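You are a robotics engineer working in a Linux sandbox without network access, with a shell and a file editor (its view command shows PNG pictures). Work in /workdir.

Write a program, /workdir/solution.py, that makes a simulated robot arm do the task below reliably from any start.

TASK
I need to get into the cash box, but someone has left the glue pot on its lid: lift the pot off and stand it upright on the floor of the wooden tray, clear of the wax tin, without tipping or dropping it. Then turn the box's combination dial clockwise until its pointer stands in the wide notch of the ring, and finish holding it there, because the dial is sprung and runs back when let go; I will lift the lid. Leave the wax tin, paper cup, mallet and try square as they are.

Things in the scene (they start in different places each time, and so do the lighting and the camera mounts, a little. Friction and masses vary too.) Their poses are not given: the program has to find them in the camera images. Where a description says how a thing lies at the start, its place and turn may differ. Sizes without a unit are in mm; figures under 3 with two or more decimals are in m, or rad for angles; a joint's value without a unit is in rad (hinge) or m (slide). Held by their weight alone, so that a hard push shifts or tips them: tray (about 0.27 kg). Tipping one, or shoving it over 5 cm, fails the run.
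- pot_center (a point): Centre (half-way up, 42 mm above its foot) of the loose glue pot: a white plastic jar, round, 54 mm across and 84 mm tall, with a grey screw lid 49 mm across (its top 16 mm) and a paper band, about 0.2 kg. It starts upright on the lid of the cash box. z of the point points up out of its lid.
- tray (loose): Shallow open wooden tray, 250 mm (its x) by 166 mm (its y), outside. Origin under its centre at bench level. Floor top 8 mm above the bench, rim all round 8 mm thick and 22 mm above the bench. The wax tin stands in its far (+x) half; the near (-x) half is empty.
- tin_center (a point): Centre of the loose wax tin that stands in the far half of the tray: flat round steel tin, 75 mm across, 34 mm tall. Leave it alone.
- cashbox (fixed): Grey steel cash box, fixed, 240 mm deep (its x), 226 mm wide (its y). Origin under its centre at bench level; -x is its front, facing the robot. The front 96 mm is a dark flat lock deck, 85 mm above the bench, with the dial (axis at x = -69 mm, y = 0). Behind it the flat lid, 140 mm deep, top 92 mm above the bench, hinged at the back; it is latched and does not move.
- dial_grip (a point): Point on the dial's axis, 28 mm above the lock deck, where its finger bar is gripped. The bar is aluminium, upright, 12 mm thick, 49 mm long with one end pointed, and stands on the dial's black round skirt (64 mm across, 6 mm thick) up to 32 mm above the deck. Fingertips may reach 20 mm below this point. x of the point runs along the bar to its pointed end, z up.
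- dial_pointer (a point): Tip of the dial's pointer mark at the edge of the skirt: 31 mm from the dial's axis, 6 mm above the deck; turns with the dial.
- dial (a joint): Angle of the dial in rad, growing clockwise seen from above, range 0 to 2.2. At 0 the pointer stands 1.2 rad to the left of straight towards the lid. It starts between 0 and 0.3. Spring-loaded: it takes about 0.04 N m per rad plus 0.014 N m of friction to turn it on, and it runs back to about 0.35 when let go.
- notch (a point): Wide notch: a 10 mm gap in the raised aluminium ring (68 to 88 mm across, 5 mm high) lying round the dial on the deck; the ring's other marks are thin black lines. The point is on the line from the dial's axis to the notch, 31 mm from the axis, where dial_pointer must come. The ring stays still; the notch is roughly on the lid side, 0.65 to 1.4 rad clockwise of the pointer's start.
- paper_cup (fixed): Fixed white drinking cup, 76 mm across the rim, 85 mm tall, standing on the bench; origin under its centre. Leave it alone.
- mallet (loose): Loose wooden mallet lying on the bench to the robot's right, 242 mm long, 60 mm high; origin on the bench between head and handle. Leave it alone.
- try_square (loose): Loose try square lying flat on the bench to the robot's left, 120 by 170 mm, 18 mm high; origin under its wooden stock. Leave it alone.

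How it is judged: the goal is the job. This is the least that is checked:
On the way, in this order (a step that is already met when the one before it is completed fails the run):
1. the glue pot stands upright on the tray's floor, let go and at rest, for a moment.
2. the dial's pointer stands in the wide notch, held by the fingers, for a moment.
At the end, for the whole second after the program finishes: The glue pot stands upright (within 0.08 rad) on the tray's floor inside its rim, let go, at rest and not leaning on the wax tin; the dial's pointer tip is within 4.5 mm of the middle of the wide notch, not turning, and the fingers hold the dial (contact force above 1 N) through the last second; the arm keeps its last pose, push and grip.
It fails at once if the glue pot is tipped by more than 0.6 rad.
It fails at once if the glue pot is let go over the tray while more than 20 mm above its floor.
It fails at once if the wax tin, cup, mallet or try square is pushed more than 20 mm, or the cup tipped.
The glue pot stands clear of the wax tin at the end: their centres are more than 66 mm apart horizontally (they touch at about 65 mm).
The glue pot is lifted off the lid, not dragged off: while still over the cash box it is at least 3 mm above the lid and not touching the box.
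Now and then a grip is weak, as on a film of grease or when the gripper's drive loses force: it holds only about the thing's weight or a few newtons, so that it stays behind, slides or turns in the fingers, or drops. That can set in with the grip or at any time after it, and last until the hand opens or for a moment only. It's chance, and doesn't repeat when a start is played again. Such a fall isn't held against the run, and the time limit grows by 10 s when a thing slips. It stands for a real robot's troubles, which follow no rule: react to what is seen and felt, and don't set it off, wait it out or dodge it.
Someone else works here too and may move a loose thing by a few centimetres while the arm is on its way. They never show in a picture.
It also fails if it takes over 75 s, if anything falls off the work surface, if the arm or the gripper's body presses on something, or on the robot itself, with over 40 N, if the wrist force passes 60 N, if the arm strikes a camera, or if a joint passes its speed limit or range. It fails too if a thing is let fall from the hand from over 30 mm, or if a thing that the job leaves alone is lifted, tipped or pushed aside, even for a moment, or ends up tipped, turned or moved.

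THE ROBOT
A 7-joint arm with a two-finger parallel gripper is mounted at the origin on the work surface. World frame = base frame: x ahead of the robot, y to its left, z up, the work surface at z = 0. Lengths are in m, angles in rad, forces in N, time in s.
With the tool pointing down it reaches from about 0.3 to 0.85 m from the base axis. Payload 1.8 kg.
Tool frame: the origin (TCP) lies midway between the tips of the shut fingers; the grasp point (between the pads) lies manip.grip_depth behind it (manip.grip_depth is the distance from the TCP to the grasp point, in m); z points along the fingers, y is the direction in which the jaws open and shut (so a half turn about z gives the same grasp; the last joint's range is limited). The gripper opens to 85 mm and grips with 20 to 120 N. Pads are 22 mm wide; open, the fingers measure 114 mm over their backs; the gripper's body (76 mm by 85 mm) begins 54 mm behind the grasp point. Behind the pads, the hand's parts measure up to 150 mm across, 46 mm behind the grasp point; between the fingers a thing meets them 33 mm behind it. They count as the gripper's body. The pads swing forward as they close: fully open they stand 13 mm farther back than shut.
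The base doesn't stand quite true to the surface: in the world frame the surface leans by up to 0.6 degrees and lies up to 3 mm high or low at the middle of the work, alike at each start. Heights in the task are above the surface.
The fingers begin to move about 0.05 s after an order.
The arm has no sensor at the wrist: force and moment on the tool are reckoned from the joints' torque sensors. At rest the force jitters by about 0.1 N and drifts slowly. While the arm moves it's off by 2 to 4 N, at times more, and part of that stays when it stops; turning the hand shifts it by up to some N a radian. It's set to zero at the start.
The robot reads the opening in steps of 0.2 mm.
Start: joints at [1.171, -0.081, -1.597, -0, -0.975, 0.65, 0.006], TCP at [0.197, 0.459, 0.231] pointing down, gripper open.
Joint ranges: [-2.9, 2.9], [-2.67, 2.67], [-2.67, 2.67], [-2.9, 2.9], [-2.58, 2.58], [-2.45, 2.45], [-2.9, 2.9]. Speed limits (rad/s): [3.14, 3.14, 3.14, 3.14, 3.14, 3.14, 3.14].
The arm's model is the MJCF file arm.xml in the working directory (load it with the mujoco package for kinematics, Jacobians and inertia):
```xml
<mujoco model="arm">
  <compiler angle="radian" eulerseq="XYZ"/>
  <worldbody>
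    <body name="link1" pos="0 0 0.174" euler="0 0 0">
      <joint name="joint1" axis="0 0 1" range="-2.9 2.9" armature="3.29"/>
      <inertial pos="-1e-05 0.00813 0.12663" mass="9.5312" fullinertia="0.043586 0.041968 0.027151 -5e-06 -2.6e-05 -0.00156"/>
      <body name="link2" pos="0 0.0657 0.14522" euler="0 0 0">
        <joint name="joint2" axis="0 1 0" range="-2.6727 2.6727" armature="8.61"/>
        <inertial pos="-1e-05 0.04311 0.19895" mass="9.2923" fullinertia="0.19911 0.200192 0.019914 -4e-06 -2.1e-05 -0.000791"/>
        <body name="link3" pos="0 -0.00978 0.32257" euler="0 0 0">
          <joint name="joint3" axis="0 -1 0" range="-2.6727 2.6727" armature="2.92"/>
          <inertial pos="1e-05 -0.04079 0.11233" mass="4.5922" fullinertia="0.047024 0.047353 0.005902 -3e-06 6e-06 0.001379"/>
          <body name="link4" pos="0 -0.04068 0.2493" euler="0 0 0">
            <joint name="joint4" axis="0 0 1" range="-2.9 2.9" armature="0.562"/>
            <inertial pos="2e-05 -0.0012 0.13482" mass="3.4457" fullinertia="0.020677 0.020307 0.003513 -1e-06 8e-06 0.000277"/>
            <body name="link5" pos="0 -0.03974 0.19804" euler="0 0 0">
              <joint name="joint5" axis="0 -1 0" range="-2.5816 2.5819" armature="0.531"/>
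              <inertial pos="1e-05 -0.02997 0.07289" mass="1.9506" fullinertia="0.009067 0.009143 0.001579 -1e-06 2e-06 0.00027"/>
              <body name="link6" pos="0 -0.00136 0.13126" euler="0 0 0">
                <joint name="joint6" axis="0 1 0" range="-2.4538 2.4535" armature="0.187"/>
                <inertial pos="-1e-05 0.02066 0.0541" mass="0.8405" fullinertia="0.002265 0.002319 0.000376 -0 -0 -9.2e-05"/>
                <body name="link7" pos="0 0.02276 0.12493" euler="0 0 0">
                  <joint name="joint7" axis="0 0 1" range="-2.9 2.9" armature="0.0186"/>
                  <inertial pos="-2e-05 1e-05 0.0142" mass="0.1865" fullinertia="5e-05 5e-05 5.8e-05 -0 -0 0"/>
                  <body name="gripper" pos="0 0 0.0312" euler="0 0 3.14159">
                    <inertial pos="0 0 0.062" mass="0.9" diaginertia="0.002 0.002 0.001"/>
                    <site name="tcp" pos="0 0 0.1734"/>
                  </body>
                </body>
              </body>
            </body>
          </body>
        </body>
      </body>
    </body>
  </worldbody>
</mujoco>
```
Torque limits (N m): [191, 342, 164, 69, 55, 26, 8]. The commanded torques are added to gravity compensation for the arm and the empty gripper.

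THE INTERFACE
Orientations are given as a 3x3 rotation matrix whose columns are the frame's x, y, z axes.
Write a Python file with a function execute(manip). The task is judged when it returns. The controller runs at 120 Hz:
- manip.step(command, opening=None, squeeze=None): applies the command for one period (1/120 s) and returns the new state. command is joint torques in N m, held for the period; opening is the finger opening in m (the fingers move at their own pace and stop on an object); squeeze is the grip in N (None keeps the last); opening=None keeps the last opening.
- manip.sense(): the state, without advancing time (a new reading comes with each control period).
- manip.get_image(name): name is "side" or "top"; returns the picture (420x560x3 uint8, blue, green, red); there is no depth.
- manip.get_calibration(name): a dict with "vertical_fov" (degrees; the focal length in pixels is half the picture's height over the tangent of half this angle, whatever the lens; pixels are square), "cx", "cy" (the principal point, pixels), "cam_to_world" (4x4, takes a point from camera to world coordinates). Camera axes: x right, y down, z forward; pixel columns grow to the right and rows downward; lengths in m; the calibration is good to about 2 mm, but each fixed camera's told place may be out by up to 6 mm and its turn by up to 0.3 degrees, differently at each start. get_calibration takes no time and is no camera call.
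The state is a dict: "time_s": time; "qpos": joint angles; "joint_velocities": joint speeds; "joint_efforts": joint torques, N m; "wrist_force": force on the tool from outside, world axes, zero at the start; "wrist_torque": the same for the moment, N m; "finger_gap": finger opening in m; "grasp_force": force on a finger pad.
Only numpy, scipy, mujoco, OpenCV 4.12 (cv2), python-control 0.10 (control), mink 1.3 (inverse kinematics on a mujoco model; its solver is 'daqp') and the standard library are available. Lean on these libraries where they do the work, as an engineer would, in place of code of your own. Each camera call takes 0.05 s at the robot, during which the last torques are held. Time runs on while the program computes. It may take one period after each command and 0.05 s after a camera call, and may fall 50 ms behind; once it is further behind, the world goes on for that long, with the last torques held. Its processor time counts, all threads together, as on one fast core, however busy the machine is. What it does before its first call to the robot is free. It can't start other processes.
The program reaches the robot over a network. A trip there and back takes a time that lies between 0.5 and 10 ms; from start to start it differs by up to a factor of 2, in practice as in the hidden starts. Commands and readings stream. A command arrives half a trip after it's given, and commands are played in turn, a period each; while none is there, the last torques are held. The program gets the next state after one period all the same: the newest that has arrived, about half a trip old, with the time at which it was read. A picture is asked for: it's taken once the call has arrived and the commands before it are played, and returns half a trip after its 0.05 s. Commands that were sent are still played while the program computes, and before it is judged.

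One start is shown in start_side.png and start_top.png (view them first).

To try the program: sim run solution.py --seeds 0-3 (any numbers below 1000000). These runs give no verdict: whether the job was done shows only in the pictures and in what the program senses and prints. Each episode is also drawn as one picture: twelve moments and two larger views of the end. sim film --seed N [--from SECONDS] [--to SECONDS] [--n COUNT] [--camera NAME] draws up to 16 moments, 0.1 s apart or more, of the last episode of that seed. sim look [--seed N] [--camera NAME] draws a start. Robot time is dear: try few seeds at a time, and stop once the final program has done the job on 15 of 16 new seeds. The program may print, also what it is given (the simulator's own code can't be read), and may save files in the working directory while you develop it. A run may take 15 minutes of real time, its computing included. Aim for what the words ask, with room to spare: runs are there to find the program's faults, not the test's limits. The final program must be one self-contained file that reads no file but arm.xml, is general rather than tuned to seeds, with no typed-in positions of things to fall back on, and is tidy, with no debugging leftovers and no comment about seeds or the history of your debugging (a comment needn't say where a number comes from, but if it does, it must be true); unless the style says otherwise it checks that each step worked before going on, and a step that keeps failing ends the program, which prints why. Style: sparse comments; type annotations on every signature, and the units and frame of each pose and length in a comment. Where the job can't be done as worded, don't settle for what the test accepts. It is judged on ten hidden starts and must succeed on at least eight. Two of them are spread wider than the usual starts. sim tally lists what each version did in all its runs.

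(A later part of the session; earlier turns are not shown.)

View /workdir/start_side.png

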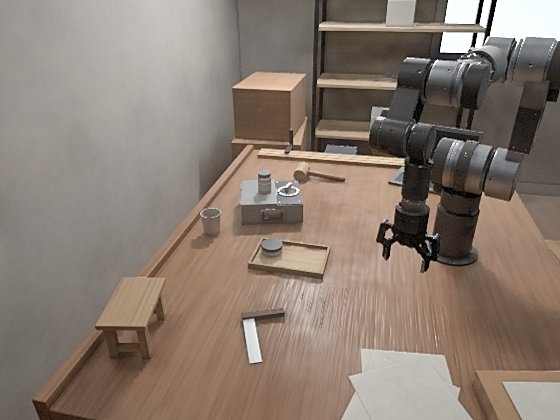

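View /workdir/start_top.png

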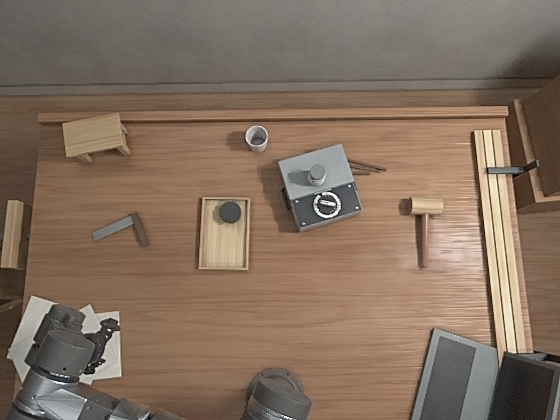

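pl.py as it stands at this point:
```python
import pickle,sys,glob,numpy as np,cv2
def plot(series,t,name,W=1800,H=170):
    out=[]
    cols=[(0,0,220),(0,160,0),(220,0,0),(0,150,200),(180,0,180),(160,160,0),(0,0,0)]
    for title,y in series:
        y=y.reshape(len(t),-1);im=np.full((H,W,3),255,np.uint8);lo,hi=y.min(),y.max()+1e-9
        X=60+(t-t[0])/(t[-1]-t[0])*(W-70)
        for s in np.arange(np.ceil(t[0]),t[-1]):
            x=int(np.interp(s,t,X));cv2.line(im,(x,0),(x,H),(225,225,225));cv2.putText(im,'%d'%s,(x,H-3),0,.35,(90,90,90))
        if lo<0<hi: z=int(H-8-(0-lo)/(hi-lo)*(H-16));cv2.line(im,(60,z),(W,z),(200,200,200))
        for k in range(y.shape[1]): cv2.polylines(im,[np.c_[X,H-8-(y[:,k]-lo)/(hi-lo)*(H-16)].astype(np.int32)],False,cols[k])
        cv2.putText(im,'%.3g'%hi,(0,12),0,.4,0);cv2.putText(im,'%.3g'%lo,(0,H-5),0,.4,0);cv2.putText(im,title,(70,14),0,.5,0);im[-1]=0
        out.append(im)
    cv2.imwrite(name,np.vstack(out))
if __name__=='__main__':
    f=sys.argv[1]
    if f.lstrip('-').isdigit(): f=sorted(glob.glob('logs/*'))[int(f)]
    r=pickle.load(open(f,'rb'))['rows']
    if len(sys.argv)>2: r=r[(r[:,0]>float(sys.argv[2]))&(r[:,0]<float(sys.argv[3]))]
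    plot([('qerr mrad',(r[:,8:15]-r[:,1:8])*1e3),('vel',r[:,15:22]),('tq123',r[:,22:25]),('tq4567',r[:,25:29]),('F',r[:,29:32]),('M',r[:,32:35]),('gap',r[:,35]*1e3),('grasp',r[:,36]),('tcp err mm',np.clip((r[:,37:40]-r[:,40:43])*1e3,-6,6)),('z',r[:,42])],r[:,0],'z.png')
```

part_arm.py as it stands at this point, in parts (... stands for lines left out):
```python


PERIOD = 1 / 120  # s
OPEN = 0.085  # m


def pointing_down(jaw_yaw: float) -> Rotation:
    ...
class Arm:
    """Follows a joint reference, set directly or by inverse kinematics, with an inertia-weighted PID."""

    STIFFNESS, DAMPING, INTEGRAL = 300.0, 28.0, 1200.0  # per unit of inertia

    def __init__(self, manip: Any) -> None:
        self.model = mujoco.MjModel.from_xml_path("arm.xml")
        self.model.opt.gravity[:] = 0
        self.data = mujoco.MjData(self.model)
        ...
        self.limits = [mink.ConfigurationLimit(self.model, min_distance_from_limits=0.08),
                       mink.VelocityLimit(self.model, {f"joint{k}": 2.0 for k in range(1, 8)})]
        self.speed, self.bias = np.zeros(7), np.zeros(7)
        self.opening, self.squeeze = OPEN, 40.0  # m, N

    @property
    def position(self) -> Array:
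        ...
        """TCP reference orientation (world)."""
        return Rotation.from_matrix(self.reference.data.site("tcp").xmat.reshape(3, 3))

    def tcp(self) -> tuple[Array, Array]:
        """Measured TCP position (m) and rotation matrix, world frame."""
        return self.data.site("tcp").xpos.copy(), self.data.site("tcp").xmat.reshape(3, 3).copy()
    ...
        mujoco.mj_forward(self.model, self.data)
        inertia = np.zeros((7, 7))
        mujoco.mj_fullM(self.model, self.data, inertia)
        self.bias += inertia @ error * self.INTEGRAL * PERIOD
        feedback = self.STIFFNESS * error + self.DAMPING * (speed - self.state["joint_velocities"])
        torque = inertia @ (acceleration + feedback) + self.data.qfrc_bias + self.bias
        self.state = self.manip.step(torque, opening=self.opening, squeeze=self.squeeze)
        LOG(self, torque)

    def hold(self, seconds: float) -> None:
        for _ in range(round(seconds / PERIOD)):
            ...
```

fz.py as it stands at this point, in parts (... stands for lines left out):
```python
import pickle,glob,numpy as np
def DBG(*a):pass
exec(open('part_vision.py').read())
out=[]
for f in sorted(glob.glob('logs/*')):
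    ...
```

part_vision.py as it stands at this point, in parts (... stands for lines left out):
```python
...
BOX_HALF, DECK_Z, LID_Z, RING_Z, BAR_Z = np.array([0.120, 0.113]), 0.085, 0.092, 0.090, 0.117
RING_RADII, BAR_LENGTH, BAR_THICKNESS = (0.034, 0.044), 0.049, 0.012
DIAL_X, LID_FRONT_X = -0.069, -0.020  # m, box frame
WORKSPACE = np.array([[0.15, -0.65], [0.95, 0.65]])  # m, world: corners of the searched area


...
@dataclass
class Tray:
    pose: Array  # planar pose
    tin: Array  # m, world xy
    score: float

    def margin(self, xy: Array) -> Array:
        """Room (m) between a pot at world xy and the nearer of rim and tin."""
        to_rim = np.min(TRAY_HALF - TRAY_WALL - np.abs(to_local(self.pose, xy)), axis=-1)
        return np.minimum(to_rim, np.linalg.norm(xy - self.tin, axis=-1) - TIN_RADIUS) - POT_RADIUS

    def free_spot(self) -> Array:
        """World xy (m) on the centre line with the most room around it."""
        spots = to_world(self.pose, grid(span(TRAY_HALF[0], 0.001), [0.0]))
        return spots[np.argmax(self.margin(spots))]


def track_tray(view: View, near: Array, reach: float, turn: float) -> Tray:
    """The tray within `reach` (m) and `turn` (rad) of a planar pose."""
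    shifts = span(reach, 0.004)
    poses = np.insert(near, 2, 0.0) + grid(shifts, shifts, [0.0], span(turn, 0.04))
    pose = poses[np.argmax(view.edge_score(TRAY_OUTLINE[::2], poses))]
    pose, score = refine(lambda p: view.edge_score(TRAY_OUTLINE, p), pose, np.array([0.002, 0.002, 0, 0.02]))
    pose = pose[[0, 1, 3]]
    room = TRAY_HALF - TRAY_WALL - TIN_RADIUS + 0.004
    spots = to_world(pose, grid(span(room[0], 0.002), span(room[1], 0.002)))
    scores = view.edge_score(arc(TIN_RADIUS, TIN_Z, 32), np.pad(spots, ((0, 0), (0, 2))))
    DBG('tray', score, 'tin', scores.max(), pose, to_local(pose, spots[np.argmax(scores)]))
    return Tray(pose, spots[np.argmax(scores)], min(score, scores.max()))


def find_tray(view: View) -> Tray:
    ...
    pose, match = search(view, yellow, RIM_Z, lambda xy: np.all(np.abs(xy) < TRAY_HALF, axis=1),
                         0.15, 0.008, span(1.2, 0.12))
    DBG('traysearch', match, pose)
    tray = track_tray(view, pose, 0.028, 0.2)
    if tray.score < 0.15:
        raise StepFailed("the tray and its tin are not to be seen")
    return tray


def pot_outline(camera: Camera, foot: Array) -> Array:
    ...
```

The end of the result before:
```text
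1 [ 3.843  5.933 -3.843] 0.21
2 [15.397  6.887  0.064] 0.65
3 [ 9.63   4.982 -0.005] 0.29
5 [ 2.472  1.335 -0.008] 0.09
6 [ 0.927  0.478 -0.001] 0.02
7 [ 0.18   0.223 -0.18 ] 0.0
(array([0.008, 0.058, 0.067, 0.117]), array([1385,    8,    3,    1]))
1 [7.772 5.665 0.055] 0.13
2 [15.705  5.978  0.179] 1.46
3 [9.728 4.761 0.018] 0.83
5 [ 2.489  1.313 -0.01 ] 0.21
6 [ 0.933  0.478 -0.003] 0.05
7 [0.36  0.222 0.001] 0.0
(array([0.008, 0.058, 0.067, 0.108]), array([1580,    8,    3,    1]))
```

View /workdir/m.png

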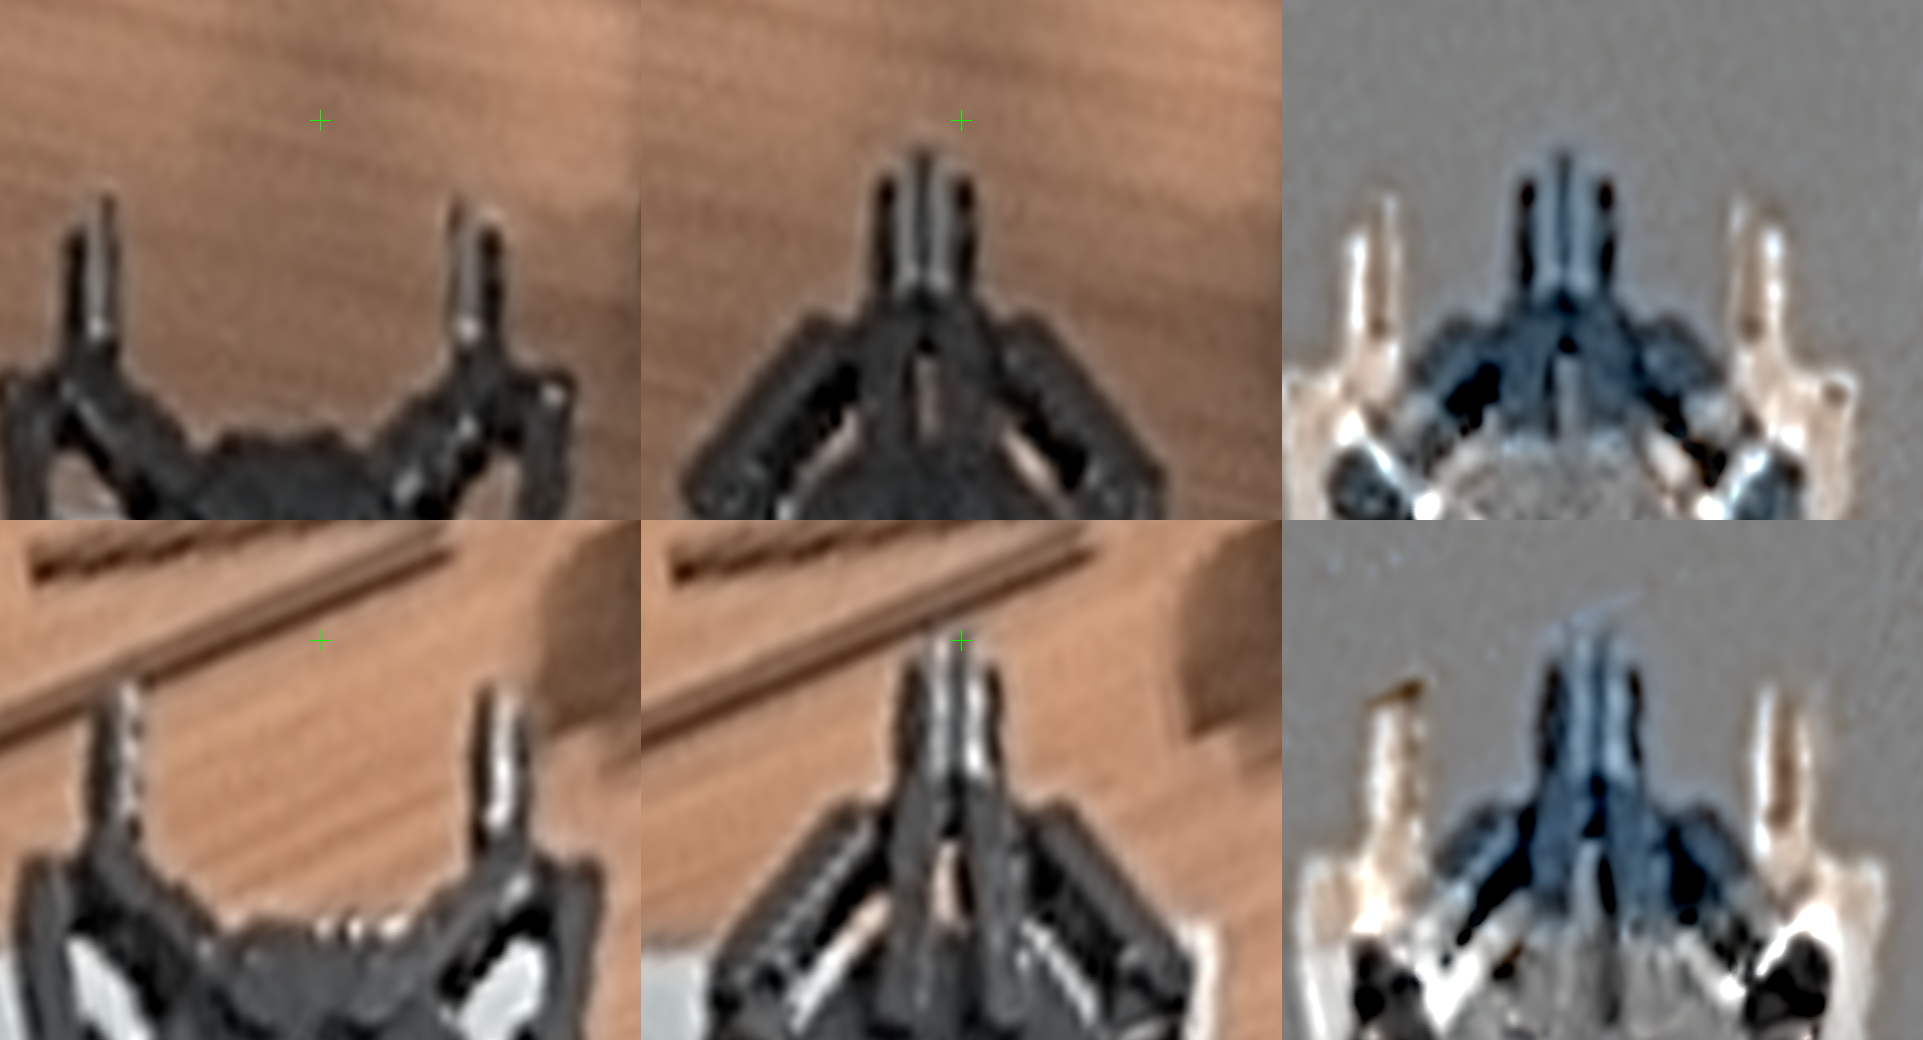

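```bash
cd /workdir; python - <<'E'
s=open('part_arm.py').read()
s=s.replace('''  # per unit of inertia
''','''  # per unit of inertia
    DRY_FRICTION = np.array([7.7, 15.5, 9.6, 2.5, 2.5, 0.93, 0.36])  # N m
    VISCOUS_FRICTION = np.array([5.7, 6.0, 4.8, 1.3, 1.3, 0.48, 0.22])  # N m s/rad
''')
s=s.replace('''        torque = inertia @ (acceleration + feedback) + self.data.qfrc_bias + self.bias
''','''        friction = 0.85 * self.DRY_FRICTION * np.tanh((speed + 4 * error) / 0.01) + self.VISCOUS_FRICTION * speed
        torque = inertia @ (acceleration + feedback) + self.data.qfrc_bias + friction + self.bias
''')
s=s.replace('''        self.bias += inertia @ error * self.INTEGRAL * PERIOD
''','''        self.bias += inertia @ error * self.INTEGRAL * PERIOD
        self.bias = np.clip(self.bias, -0.8 * self.DRY_FRICTION, 0.8 * self.DRY_FRICTION)
''')
s=s.replace('''        LOG(self, torque)
''','''        self.force += 0.3 * (self.state["wrist_force"] - self.force)
        LOG(self, torque)
''')
s=s.replace('''        self.opening, self.squeeze = OPEN, 40.0  # m, N
''','''        self.force = np.zeros(3)  # N, world: smoothed force on the tool
        self.opening, self.squeeze = OPEN, 40.0  # m, N
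''')
s=s.replace('''    def tcp(self)''','''    @property
    def gap(self) -> float:
        """Finger opening (m)."""
        return self.state["finger_gap"]

    def tcp(self)''')
s=s[:s.index('    def move(')]+'''    def track(self, position: Array, rotation: Rotation) -> None:
        """Advance one period towards a TCP pose (m, world)."""
        self.step(self.speed_towards(self.reference, position, rotation))

    def move(self, position: Array, speed: float = 0.35, stop: Callable[[], bool] | None = None) -> bool:
        """Move the TCP straight to a point (m, world); False if `stop` made it brake on the way."""
        start, rotation = self.position, self.rotation
        distance = np.linalg.norm(position - start)
        for share in smooth_steps(max(1.875 * distance / speed, np.sqrt(5.8 * distance / 1.2), 0.1)):
            if stop is not None and stop():
                self.brake()
                return False
            self.track(start + share * (position - start), rotation)
        return True

    def brake(self) -> None:
        speed = self.speed
        for share in np.linspace(1, 0, 2 + int(np.abs(speed).max() / 5.0 / PERIOD))[1:]:
            self.step(share * speed)

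    def rise_to(self, z: float) -> None:
        """Go straight up until the TCP is at least at height z (m, world)."""
        if self.position[2] < z:
            self.move(at_height(self.position[:2], z))

    def pushed_by(self, limit: float) -> Callable[[], bool]:
        """A test for the force on the tool having changed by more than `limit` (N) from now."""
        baseline = self.force.copy()
        return lambda: bool(np.linalg.norm(self.force - baseline) > limit)

    def feel_down(self, lowest: float, stop: Callable[[], bool]) -> bool:
        """Creep down, at most to TCP height `lowest` (m, world); True if the load met something."""
        target, rotation = self.position, self.rotation
        baseline = self.force[2]
        while target[2] > lowest and not stop():
            target[2] -= 0.02 * PERIOD
            self.track(target, rotation)
            if self.force[2] - baseline > 4.0:
                self.brake()
                return True
            baseline += 0.01 * (self.force[2] - baseline)
        self.brake()
        return False

    def set_opening(self, opening: float, pace: float) -> None:
        """Ramp the finger order from the present gap to `opening` (m) at `pace` (m/s)."""
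        for self.opening in np.linspace(self.gap, opening, 2 + int(abs(opening - self.gap) / pace / PERIOD)):
            self.hold(PERIOD)
'''
open('part_arm.py','w').write(s)

s=open('part_vision.py').read()
s+='''

def find_fingertips(opened: View, shut: View, tcp: Array, axes: Array) -> Array | None:
    """Where the TCP (m, world; `axes` its rotation matrix) seems to be, from how the fingers closed."""
    def fingers(across: Array, along: Array) -> Array:
        """Silhouette, in m outward from the pad's face and ahead of the fingertip."""
        width = np.select([along > 0, along > -0.006, along > -0.042], [0, 0.0075, 0.0145], 0.029)
        return ((across >= 0) & (across < width)).astype(np.float32)

    def woodiness(view: View) -> Array:
        blue, _, red = cv2.split(view.image)
        return (red - blue) / (red + blue + 40) + 0.1 * np.log(red + 20)

    step, reach = 0.0005, 0.025
    near_face = 0.011 * np.sign((shut.camera.position - tcp) @ axes[:, 0])
    ys, zs = span(0.070 + reach, step), span(0.030 + reach, step) - 0.020
    plane = (tcp + grid([near_face], ys, zs) @ axes.T).reshape(len(ys), len(zs), 3)
    change = shut.sample(woodiness(opened) - woodiness(shut), plane)
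    border = round(reach / step)
    y, z = np.meshgrid(np.abs(ys[border:-border]), zs[border:-border], indexing="ij")
    template = cv2.GaussianBlur(fingers(y, z) - fingers(y - OPEN / 2, z + 0.013), (0, 0), 0.0015 / step)
    _, score, _, (j, i) = cv2.minMaxLoc(cv2.matchTemplate(change, template, cv2.TM_CCOEFF_NORMED))
    DBG('fingers', score, (i - border) * step * 1e3, (j - border) * step * 1e3)
    return tcp + axes @ [0, i - border, j - border] * step if score > 0.55 else None
'''
s=s.replace('''def track_tray(view: View, near: Array, reach: float, turn: float) -> Tray:
    """The tray within `reach` (m) and `turn` (rad) of a planar pose."""
    shifts = span(reach, 0.004)
    poses = np.insert(near, 2, 0.0) + grid(shifts, shifts, [0.0], span(turn, 0.04))
    pose = poses[np.argmax(view.edge_score(TRAY_OUTLINE[::2], poses))]
    pose, score = refine(lambda p: view.edge_score(TRAY_OUTLINE, p), pose, np.array([0.002, 0.002, 0, 0.02]))
    pose = pose[[0, 1, 3]]
    room = TRAY_HALF - TRAY_WALL - TIN_RADIUS + 0.004
    spots = to_world(pose, grid(span(room[0], 0.002), span(room[1], 0.002)))
    scores = view.edge_score(arc(TIN_RADIUS, TIN_Z, 32), np.pad(spots, ((0, 0), (0, 2))))
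    DBG('tray', score, 'tin', scores.max(), pose, to_local(pose, spots[np.argmax(scores)]))
    return Tray(pose, spots[np.argmax(scores)], min(score, scores.max()))
''','''def rim_score(views: list[View], poses: Array, stride: int = 1) -> Array:
    """How well the tray's rim fits at each (x, y, z, yaw), using every `stride`-th piece of it."""
    return np.mean([view.edge_score(TRAY_OUTLINE[::stride], poses) for view in views], axis=0)


def match_rim(views: list[View], near: Array, reach: float) -> tuple[Array, float]:
    """Planar pose and score of the tray within `reach` (m) of a planar pose."""
    shifts = span(reach, 0.004)
    poses = np.insert(near, 2, 0.0) + grid(shifts, shifts, [0.0], span(0.2, 0.04))
    pose = poses[np.argmax(rim_score(views, poses, 2))]
    pose, score = refine(lambda p: rim_score(views, p), pose, np.array([0.002, 0.002, 0, 0.02]))
    return pose[[0, 1, 3]], score
''')
s=s.replace('''    tray = track_tray(view, pose, 0.028, 0.2)
    if tray.score < 0.15:
        raise StepFailed("the tray and its tin are not to be seen")
    return tray
''','''    pose, score = match_rim([view], pose, 0.028)
    room = TRAY_HALF - TRAY_WALL - TIN_RADIUS + 0.004
    spots = to_world(pose, grid(np.arange(0, room[0], 0.002), span(room[1], 0.002)))
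    scores = view.edge_score(arc(TIN_RADIUS, TIN_Z, 32), np.pad(spots, ((0, 0), (0, 2))))
    DBG('tray', score, 'tin', scores.max(), pose, to_local(pose, spots[np.argmax(scores)]))
    if min(score, scores.max()) < 0.2:
        raise StepFailed("the tray and its tin are not to be seen")
    return Tray(pose, to_local(pose, spots[np.argmax(scores)]))
''')
s=s.replace('''    tin: Array  # m, world xy
    score: float
''','''    tin: Array  # m, xy in the tray's frame
''')
s=s.replace('''        to_rim = np.min(TRAY_HALF - TRAY_WALL - np.abs(to_local(self.pose, xy)), axis=-1)
        return np.minimum(to_rim, np.linalg.norm(xy - self.tin, axis=-1) - TIN_RADIUS) - POT_RADIUS
''','''        local = to_local(self.pose, xy)
        to_rim = np.min(TRAY_HALF - TRAY_WALL - np.abs(local), axis=-1)
        return np.minimum(to_rim, np.linalg.norm(local - self.tin, axis=-1) - TIN_RADIUS) - POT_RADIUS
''')
s=s.replace('''        return spots[np.argmax(self.margin(spots))]''','''        return spots[np.argmax(self.margin(spots))]''')
s=s.replace('''WORKSPACE =''','''OPEN = 0.085  # m, widest finger opening
WORKSPACE =''')
open('part_vision.py','w').write(s)
s=open('part_arm.py').read().replace('OPEN = 0.085  # m\n','');open('part_arm.py','w').write(s)
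E
cat > part_job.py <<'E'


GRIP_HEIGHT = 0.038  # m, TCP above the pot's foot
CLEARANCE = 0.020  # m, carried pot's foot above what it passes over
TRAVEL_Z = 0.22  # m, world: TCP height at which the empty hand clears everything
DIAL_GRIP_Z = DECK_Z + 0.015  # m, world: TCP height on the dial's bar
ATTEMPTS = 4


class Job:
    def __init__(self, manip: Any) -> None:
        self.manip = manip
        self.arm = Arm(manip)
        self.cameras = {name: Camera(manip.get_calibration(name)) for name in ("top", "side")}
        self.arm.hold(0.1)
        self.top, self.side = self.view("top"), self.view("side")
        self.box = find_box(self.top)  # planar pose
        self.tray = find_tray(self.top)

    def view(self, name: str, frames: int = 2) -> View:
        image = np.mean([self.manip.get_image(name) for _ in range(frames)], axis=0, dtype=np.float32)
        self.arm.hold(2 * PERIOD)
        SNAP(self, name, image)
        return View(self.cameras[name], image)

    def calibrate(self) -> None:
        """Tie the top camera to the robot by showing it the fingers, and the side camera to it by the box."""
        arm = self.arm
        bearing = np.arctan2(self.box[1], self.box[0])
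        for azimuth in bearing - np.sign(bearing) * np.array([0.0, 0.3, -0.3]):
            tilt = Rotation.from_rotvec(at_height(1.15 * heading(azimuth - np.pi / 2), 0.0))
            arm.opening = OPEN
            arm.swing(arm.solve(at_height(0.72 * heading(azimuth), 0.33), tilt * pointing_down(azimuth - np.pi / 2)))
            arm.hold(0.2)
            opened = self.view("top")
            arm.opening = 0.0
            arm.hold(0.75)
            shut = self.view("top")
            arm.opening = OPEN
            seen = find_fingertips(opened, shut, *arm.tcp())
            if seen is not None:
                self.cameras["top"].correct(seen, arm.tcp()[0])
                self.box, self.tray = find_box(self.top), find_tray(self.top)
                align_to_box(self.side, self.box)
                return
        raise StepFailed("the top camera cannot make out the fingers")

    def step_back_and_look(self) -> None:
        self.arm.rise_to(TRAVEL_Z)
        self.arm.swing(self.arm.home)
        self.top, self.side = self.view("top"), self.view("side")
        self.tray = find_tray(self.top)

    def over_box(self, xy: Array, margin: float = 0.0) -> Array:
        return np.all(np.abs(to_local(self.box, xy)) < BOX_HALF + margin, axis=-1)

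    def resting(self, xy: Array) -> Array:
        """Points (m, world) at which a pot would stand at the given world xy."""
        on_box = self.over_box(xy)
        on_lid = on_box & (to_local(self.box, xy)[:, 0] > LID_FRONT_X)
        in_tray = to_local(self.tray.pose, xy)
        on_tin = np.linalg.norm(in_tray - self.tray.tin, axis=-1) < TIN_RADIUS
        on_floor = np.all(np.abs(in_tray) < TRAY_HALF, axis=-1)
        return np.column_stack([xy, np.select([on_lid, on_box, on_tin, on_floor], [LID_Z, DECK_Z, TIN_Z, FLOOR_Z])])

    def side_sees(self, foot: Array) -> bool:
        """Whether the box leaves the side camera a view of a pot at `foot` (m, world)."""
        ray = np.linspace(foot + [0, 0, 0.02], self.cameras["side"].position, 200)
        return not np.any(self.over_box(ray[:, :2]) & (ray[:, 2] < LID_Z))

    def find_pot(self, near: Array, reach: float) -> Array:
        """Foot (m, world) of the upright pot within `reach` (m) of a world xy."""
        feet = self.resting(near + grid(span(reach, 0.003), span(reach, 0.003)))
        found = []
        for z in np.unique(feet[:, 2]):
            level = feet[feet[:, 2] == z]
            foot, score = match_pot([self.top, self.side], level, np.array([0.0015, 0.0015, 0]))
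            if not self.side_sees(foot):
                foot, score = match_pot([self.top], level, np.array([0.0015, 0.0015, 0]))
            found.append((score, foot))
        DBG('pot', found)
        score, foot = max(found, key=lambda entry: entry[0])
        if score < 0.25:
            raise StepFailed("the glue pot is not to be seen standing upright")
        return foot

    def pot_has_moved(self, foot: Array) -> bool:
        """Whether the side camera now sees the pot elsewhere than at the last look."""
        if not self.side_sees(foot):
            return False
        steps = np.array([0.0015, 0.002, 0])
        before, _ = match_pot([self.side], foot[None], steps)
        view = self.view("side")
        here, score_here = match_pot([view], before[None], steps / 2)
        _, score_best = match_pot([view], before + grid(span(0.06, 0.003), span(0.06, 0.004), [0.0]), steps)
        DBG('moved?', (before - foot) * 1e3, (here - before) * 1e3, score_here, (_ - before) * 1e3, score_best)
        return score_best > score_here + 0.08

    def pot_sag(self, grip: Array) -> float:
        """How far (m) the pot hangs below where it was gripped; `grip` is its foot from the TCP (m, world axes)."""
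        expected = self.arm.tcp()[0] + grip
        feet = expected + grid(span(0.003, 0.0015), [0.0], np.arange(-0.04, 0.008, 0.002))
        foot, score = match_pot([self.view("side", 1)], feet, np.array([0.0005, 0, 0.001]))
        DBG('sag', (expected - foot) * 1e3, score)
        return expected[2] - foot[2]

    def grip_is_lost(self, width: float) -> bool:
        """Whether the fingers no longer press firmly on a thing of the given width (m)."""
        return abs(self.arm.gap - width) > 0.002 or self.arm.state["grasp_force"] < 0.3 * self.arm.squeeze

    def grasp_pot(self, foot: Array) -> bool:
        arm = self.arm
        # Jaws square to the side camera keep the pot in its sight; off the lid they must fit beside the box.
        sight = foot - self.cameras["side"].position
        jaws = np.arctan2(sight[1], sight[0]) + np.pi / 2 if foot[2] >= LID_Z else self.box[2]
        arm.opening = OPEN
        arm.swing(arm.solve(at_height(foot[:2], TRAVEL_Z), pointing_down(jaws)))
        for height in (POT_HEIGHT + 0.005, GRIP_HEIGHT):
            if not arm.move(foot + [0, 0, height], 0.15, arm.pushed_by(10.0)) or self.pot_has_moved(foot):
                print("The pot is no longer where it was seen.")
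                return False
        arm.set_opening(2 * POT_RADIUS + 0.012, 0.15)
        arm.set_opening(2 * POT_RADIUS - 0.006, 0.05)
        arm.opening = 0.0
        arm.hold(0.3)
        DBG('grasp', arm.gap, arm.state['grasp_force'])
        if self.grip_is_lost(2 * POT_RADIUS):
            print("The grip on the pot is not firm.")
            return False
        return True

    def follow_tray(self) -> None:
        """Update the tray's pose if it has plainly been moved; the arm may hide part of it."""
        views = [self.view("top", 1), self.view("side", 1)]
        _, score_here = refine(lambda p: rim_score(views, p), np.insert(self.tray.pose, 2, 0.0),
                               np.array([0.001, 0.001, 0, 0.01]), rounds=2)
        pose, score = match_rim(views, self.tray.pose, 0.056)
        DBG('follow', score_here, score, pose - self.tray.pose)
        if score > 1.3 * score_here + 0.02:
            self.tray.pose = pose

    def set_down(self, surface: float) -> None:
        """Lower the held pot by feel onto a surface at about the given height (m, world)."""
        arm = self.arm
        level = surface + GRIP_HEIGHT
        pushed = arm.pushed_by(7.0)

        def dropped() -> bool:
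            return arm.gap < 2 * CAP_RADIUS - 0.005

        above = at_height(arm.position[:2], min(level + 0.03, arm.position[2]))
        if arm.move(above, 0.2, lambda: pushed() or dropped()):
            touched = arm.feel_down(level - 0.008, dropped)
            DBG('touch', touched, (arm.tcp()[0][2] - level) * 1e3, arm.tcp()[0])

    def carry_pot(self, foot: Array) -> None:
        """Take the gripped pot to the tray and lower it, or put it back if the grip gives way at once."""
        arm = self.arm
        width, grip = arm.gap, foot - arm.tcp()[0]
        path = np.linspace(foot[:2], self.tray.free_spot(), 100)
        axis = to_world(self.box, np.array([DIAL_X, 0.0]))
        passes_dial = np.linalg.norm(path - axis, axis=1).min() < BAR_LENGTH / 2 + POT_RADIUS + 0.015
        cruise = (BAR_Z if passes_dial else LID_Z) + CLEARANCE + GRIP_HEIGHT

        def slipping() -> bool:
            return self.grip_is_lost(width)

        lifted = arm.move(arm.position + [0, 0, CLEARANCE], 0.1, slipping)
        if not lifted or (self.side_sees(foot) and self.pot_sag(grip) > 0.007) or slipping():
            print("The pot slipped as it was lifted.")
            self.set_down(foot[2])
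            return
        arm.rise_to(cruise)
        arm.move(at_height(path[-1], cruise), 0.35, lambda: arm.gap < 0.04)
        self.follow_tray()
        self.pot_sag(grip)
        arm.move(at_height(self.tray.free_spot(), cruise))
        self.set_down(FLOOR_Z)

    def release(self) -> None:
        if self.arm.gap > 0.04:
            self.arm.set_opening(self.arm.gap + 0.008, 0.04)
        self.arm.set_opening(OPEN, 0.15)
        self.arm.hold(0.15)

    def move_pot_to_tray(self) -> None:
        lid_middle = to_world(self.box, np.array([(LID_FRONT_X + BOX_HALF[0]) / 2, 0.0]))
        foot = self.find_pot(lid_middle, 0.1)
        for _ in range(ATTEMPTS):
            if self.grasp_pot(foot):
                self.carry_pot(foot)
            last_seen = self.arm.position[:2]
            self.release()
            self.step_back_and_look()
            foot = self.find_pot(last_seen, 0.1)
            DBG('placed', (foot[:2] - last_seen) * 1e3, self.tray.margin(foot[:2]))
            if foot[2] == FLOOR_Z and self.tray.margin(foot[:2]) > 0.006:
                return
        raise StepFailed("the glue pot could not be stood in the tray")

    def try_dial(self, dial: Dial) -> bool:
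        """Grip the bar and turn it to the notch; True if it is then firmly held there."""
        arm = self.arm
        arm.opening = 0.045
        arm.swing(arm.solve(at_height(dial.axis, BAR_Z + 0.06), pointing_down(dial.pointer - np.pi / 2)))
        arm.move(at_height(dial.axis, BAR_Z + 0.008), 0.2)
        if not arm.move(at_height(dial.axis, DIAL_GRIP_Z), 0.05, arm.pushed_by(8.0)):
            print("The fingers met something on the way down to the dial.")
            return False
        arm.hold(0.15)
        target, baseline = arm.position, arm.force.copy()

        def comply(pointer: float) -> None:
            """Hold the bar's yaw (rad, world) while giving way to the dial's fixed axis."""
            push = arm.force - baseline
            target[:] += np.clip(0.001 * (push - np.clip(push, -4, 4)), -0.015, 0.015) * PERIOD
            arm.track(target, pointing_down(pointer - np.pi / 2))

        arm.set_opening(BAR_THICKNESS + 0.014, 0.15)
        for arm.opening in np.linspace(arm.opening, 0.0, 100):
            comply(dial.pointer)
        for _ in range(30):
            comply(dial.pointer)
        DBG('bar', arm.gap, arm.state['grasp_force'], (target[:2] - dial.axis) * 1e3, arm.force - baseline)
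        if self.grip_is_lost(BAR_THICKNESS):
            print("The grip on the dial is not firm.")
            return False
        width = arm.gap
        for share in smooth_steps(2.2):
            comply(dial.pointer + share * (dial.notch - dial.pointer))
        for _ in range(90):
            comply(dial.notch)
        arm.hold(0.3)
        bar = arm.tcp()[1][:, 0]
        error = np.arcsin(bar[:2] @ heading(dial.notch + np.pi / 2))
        DBG('turned', error, arm.gap, arm.state['grasp_force'], (target[:2] - dial.axis) * 1e3, target[2], arm.force - baseline)
        if abs(error) < 0.03 and not self.grip_is_lost(width):
            return True
        print("The dial is not held firmly at the notch.")
        for share in smooth_steps(1.2):
            comply(dial.notch + share * (dial.pointer - dial.notch))
        return False

    def turn_dial(self) -> None:
        for _ in range(ATTEMPTS):
            if self.try_dial(find_dial(self.top, self.box)):
                return
            self.arm.set_opening(0.06, 0.15)
            self.arm.hold(0.15)
            self.step_back_and_look()
        raise StepFailed("the dial could not be held at the notch")


def execute(manip: Any) -> None:
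    try:
        job = Job(manip)
        job.calibrate()
        job.move_pot_to_tray()
        job.turn_dial()
        print("The pot stands in the tray and the dial is held at the notch.")
    except StepFailed as reason:
        print(f"Stopped: {reason}.")
    SAVE(manip)
E
cat >> part_dbg.py <<'E'
def SNAP(job, name, image):
    _L['img'].append((job.arm.state['time_s'], name, image.round().astype(np.uint8), job.arm.tcp(), job.arm.gap, job.cameras[name].matrix.copy()))
E
cat > build.sh <<'E'
cat part_vision.py part_arm.py part_job.py part_dbg.py > dev.py
cat part_vision.py part_arm.py part_job.py | grep -vE '^\s*(DBG|LOG|SNAP|SAVE)\(' > solution.py
E
sh build.sh; cat > t2.py <<'E'
from dev import *
import glob
for f in sorted(glob.glob('logs/*')):
    L=pickle.load(open(f,'rb'));c=Camera(L['cal']['top'])
    I={i[0]:i for i in L['img'] if i[1]=='top'}
    find_fingertips(View(c,I['open'][2]),View(c,I['shut'][2]),*I['shut'][3])
E
python t2.py && mkdir -p old && mv logs/* old/ && sim run dev.py --seeds 0-1; python pl.py 0
```

View /workdir/z.png

```text
[0.00] fingers 0.9272 -8.0 -9.0
[0.00] fingers 0.9336 -2.0 2.5
seed 0: ran (25.83 s, 0.3 s of it while the program computed)
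  peaks (forces smoothed over 0.04 s; joint_speed as a share of its limit): {'wrist_N': 12.41, 'joint_speed': 0.63}
  printed:
    [0.34] box 0.7001 0.6866
    [0.34] traysearch 0.7763 [0.606 0.182 0.12 ]
    [0.34] tray 0.6716 tin 0.6676 [0.6073 0.185  0.11  ] [ 0.064 -0.008]
    [3.79] fingers 0.9299 -1.5 2.0
    [3.79] box 0.7031 0.6861
    [3.79] traysearch 0.7762 [0.606 0.182 0.12 ]
    [3.79] tray 0.6649 tin 0.6663 [0.597  0.1828 0.1175] [ 0.072 -0.01 ]
    [3.79] align 0.5648 [-3.75 -5.25]
    [3.79] pot [(0.11704748868942261, array([ 0.6882, -0.2819,  0.    ])), (0.18863186240196228, array([ 0.5079, -0.1064,  0.085 ])), (0.5039538145065308, array([ 0.5701, -0.1781,  0.092 ]))]
    [6.41] moved? [0.  1.5 0. ] [-0.1875  0.25    0.    ] 0.6503 [-0.375  0.5    0.   ] 0.6498
    [7.17] moved? [0.  1.5 0. ] [ 0.375 -0.25   0.   ] 0.645 [0. 0. 0.] 0.6447
    [8.18] grasp 0.0523 43.3067
    [8.62] sag [-3.   0.   1.5] 0.6904
    [10.67] follow 0.3535 0.4137 [0.0045 0.0103 0.0075]
    [10.79] sag [-1.75  0.    1.25] 0.6872
    [13.14] touch True -0.8168 [0.5563 0.1778 0.0452]
    [16.22] traysearch 0.7341 [0.606 0.182 0.12 ]
    [16.22] tray 0.6522 tin 0.6603 [0.5975 0.1833 0.115 ] [ 0.072 -0.01 ]
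    [16.22] pot [(0.15108826756477356, array([0.533 , 0.2758, 0.    ])), (0.5291246175765991, array([0.5563, 0.1832, 0.008 ])), (0.1745903640985489, array([0.6418, 0.1614, 0.042 ]))]
    [16.22] placed [0.   5.25] 0.0433
    [16.22] dial 0.6734 0.7506 notch 0.2 ptr 1.1625 turn 0.9625 [-1.5   -1.375]
    [21.28] bar 0.011 39.8273 [0.     0.8182] [-3.1099  5.5222  6.6878]
    [24.53] turned 0.0016 0.011 39.9183 [ 0.     -1.1028] 0.1023 [-0.7368 -0.5731 -0.1086]
    The pot stands in the tray and the dial is held at the notch.
    logs/1799218237_32962.pkl
seed 1: ran (24.41 s, 0.32 s of it while the program computed)
  peaks (forces smoothed over 0.04 s; joint_speed as a share of its limit): {'wrist_N': 27.98, 'joint_speed': 0.63}
  printed:
    [0.34] box 0.6384 0.6688
    [0.34] traysearch 0.7709 [ 0.55  -0.202  0.   ]
    [0.34] tray 0.7178 tin 0.7038 [ 0.548  -0.2067 -0.0475] [ 0.062 -0.012]
    [3.05] fingers 0.9104 -9.5 -11.0
    [3.05] box 0.644 0.6748
    [3.05] traysearch 0.7817 [ 0.558 -0.218  0.   ]
    [3.05] tray 0.7146 tin 0.7082 [ 0.5603 -0.2172 -0.0475] [ 0.062 -0.012]
    [3.05] align 0.5595 [-8.125 -3.5  ]
    [3.05] pot [(0.16831548511981964, array([0.696 , 0.0185, 0.    ])), (0.25860217213630676, array([0.4965, 0.0654, 0.085 ])), (0.4671905040740967, array([0.603 , 0.0688, 0.092 ]))]
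    [5.31] moved? [ 0.375 -4.5    0.   ] [-0.375  1.75   0.   ] 0.4264 [0.  1.5 0. ] 0.4264
    [6.08] moved? [ 0.375 -4.5    0.   ] [-1.125  3.5    0.   ] 0.4199 [-1.125  3.5    0.   ] 0.4199
    [7.08] grasp 0.0525 41.9818
    [7.52] sag [-4.75  0.    0.5 ] 0.3818
    [9.25] follow 0.4675 0.4681 [ 0.0008 -0.0013  0.005 ]
    [9.40] sag [-4.75  0.   -1.75] 0.3982
    [11.57] touch True 2.7204 [ 0.5145 -0.2147  0.0487]
    [15.54] traysearch 0.7485 [ 0.558 -0.218  0.   ]
    [15.54] tray 0.717 tin 0.5915 [ 0.56   -0.2172 -0.0475] [ 0.062 -0.012]
    [15.54] pot [(0.13675729930400848, array([ 0.5323, -0.3133,  0.    ])), (0.32845279574394226, array([ 0.5203, -0.2154,  0.008 ])), (0.18690595030784607, array([ 0.6141, -0.2166,  0.042 ]))]
    [15.54] placed [ 6.    -0.375] 0.0379
    [15.54] dial 0.5367 0.8479 notch -0.06 ptr 1.1 turn 1.16 [-0.75  0.25]
    [19.86] bar 0.011 38.9022 [-2.2498  2.2202] [-4.8852  4.2307 -6.2814]
    [23.11] turned 0.0015 0.011 40.4571 [-2.8757 -0.3356] 0.1007 [-4.43   -0.2017  3.4764]
    The pot stands in the tray and the dial is held at the notch.
    logs/1799218235_31217.pkl
seed 0 drawn, picture: /workdir/pics/film_20_0.png
seed 1 drawn, picture: /workdir/pics/film_20_1.png
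2 run
```

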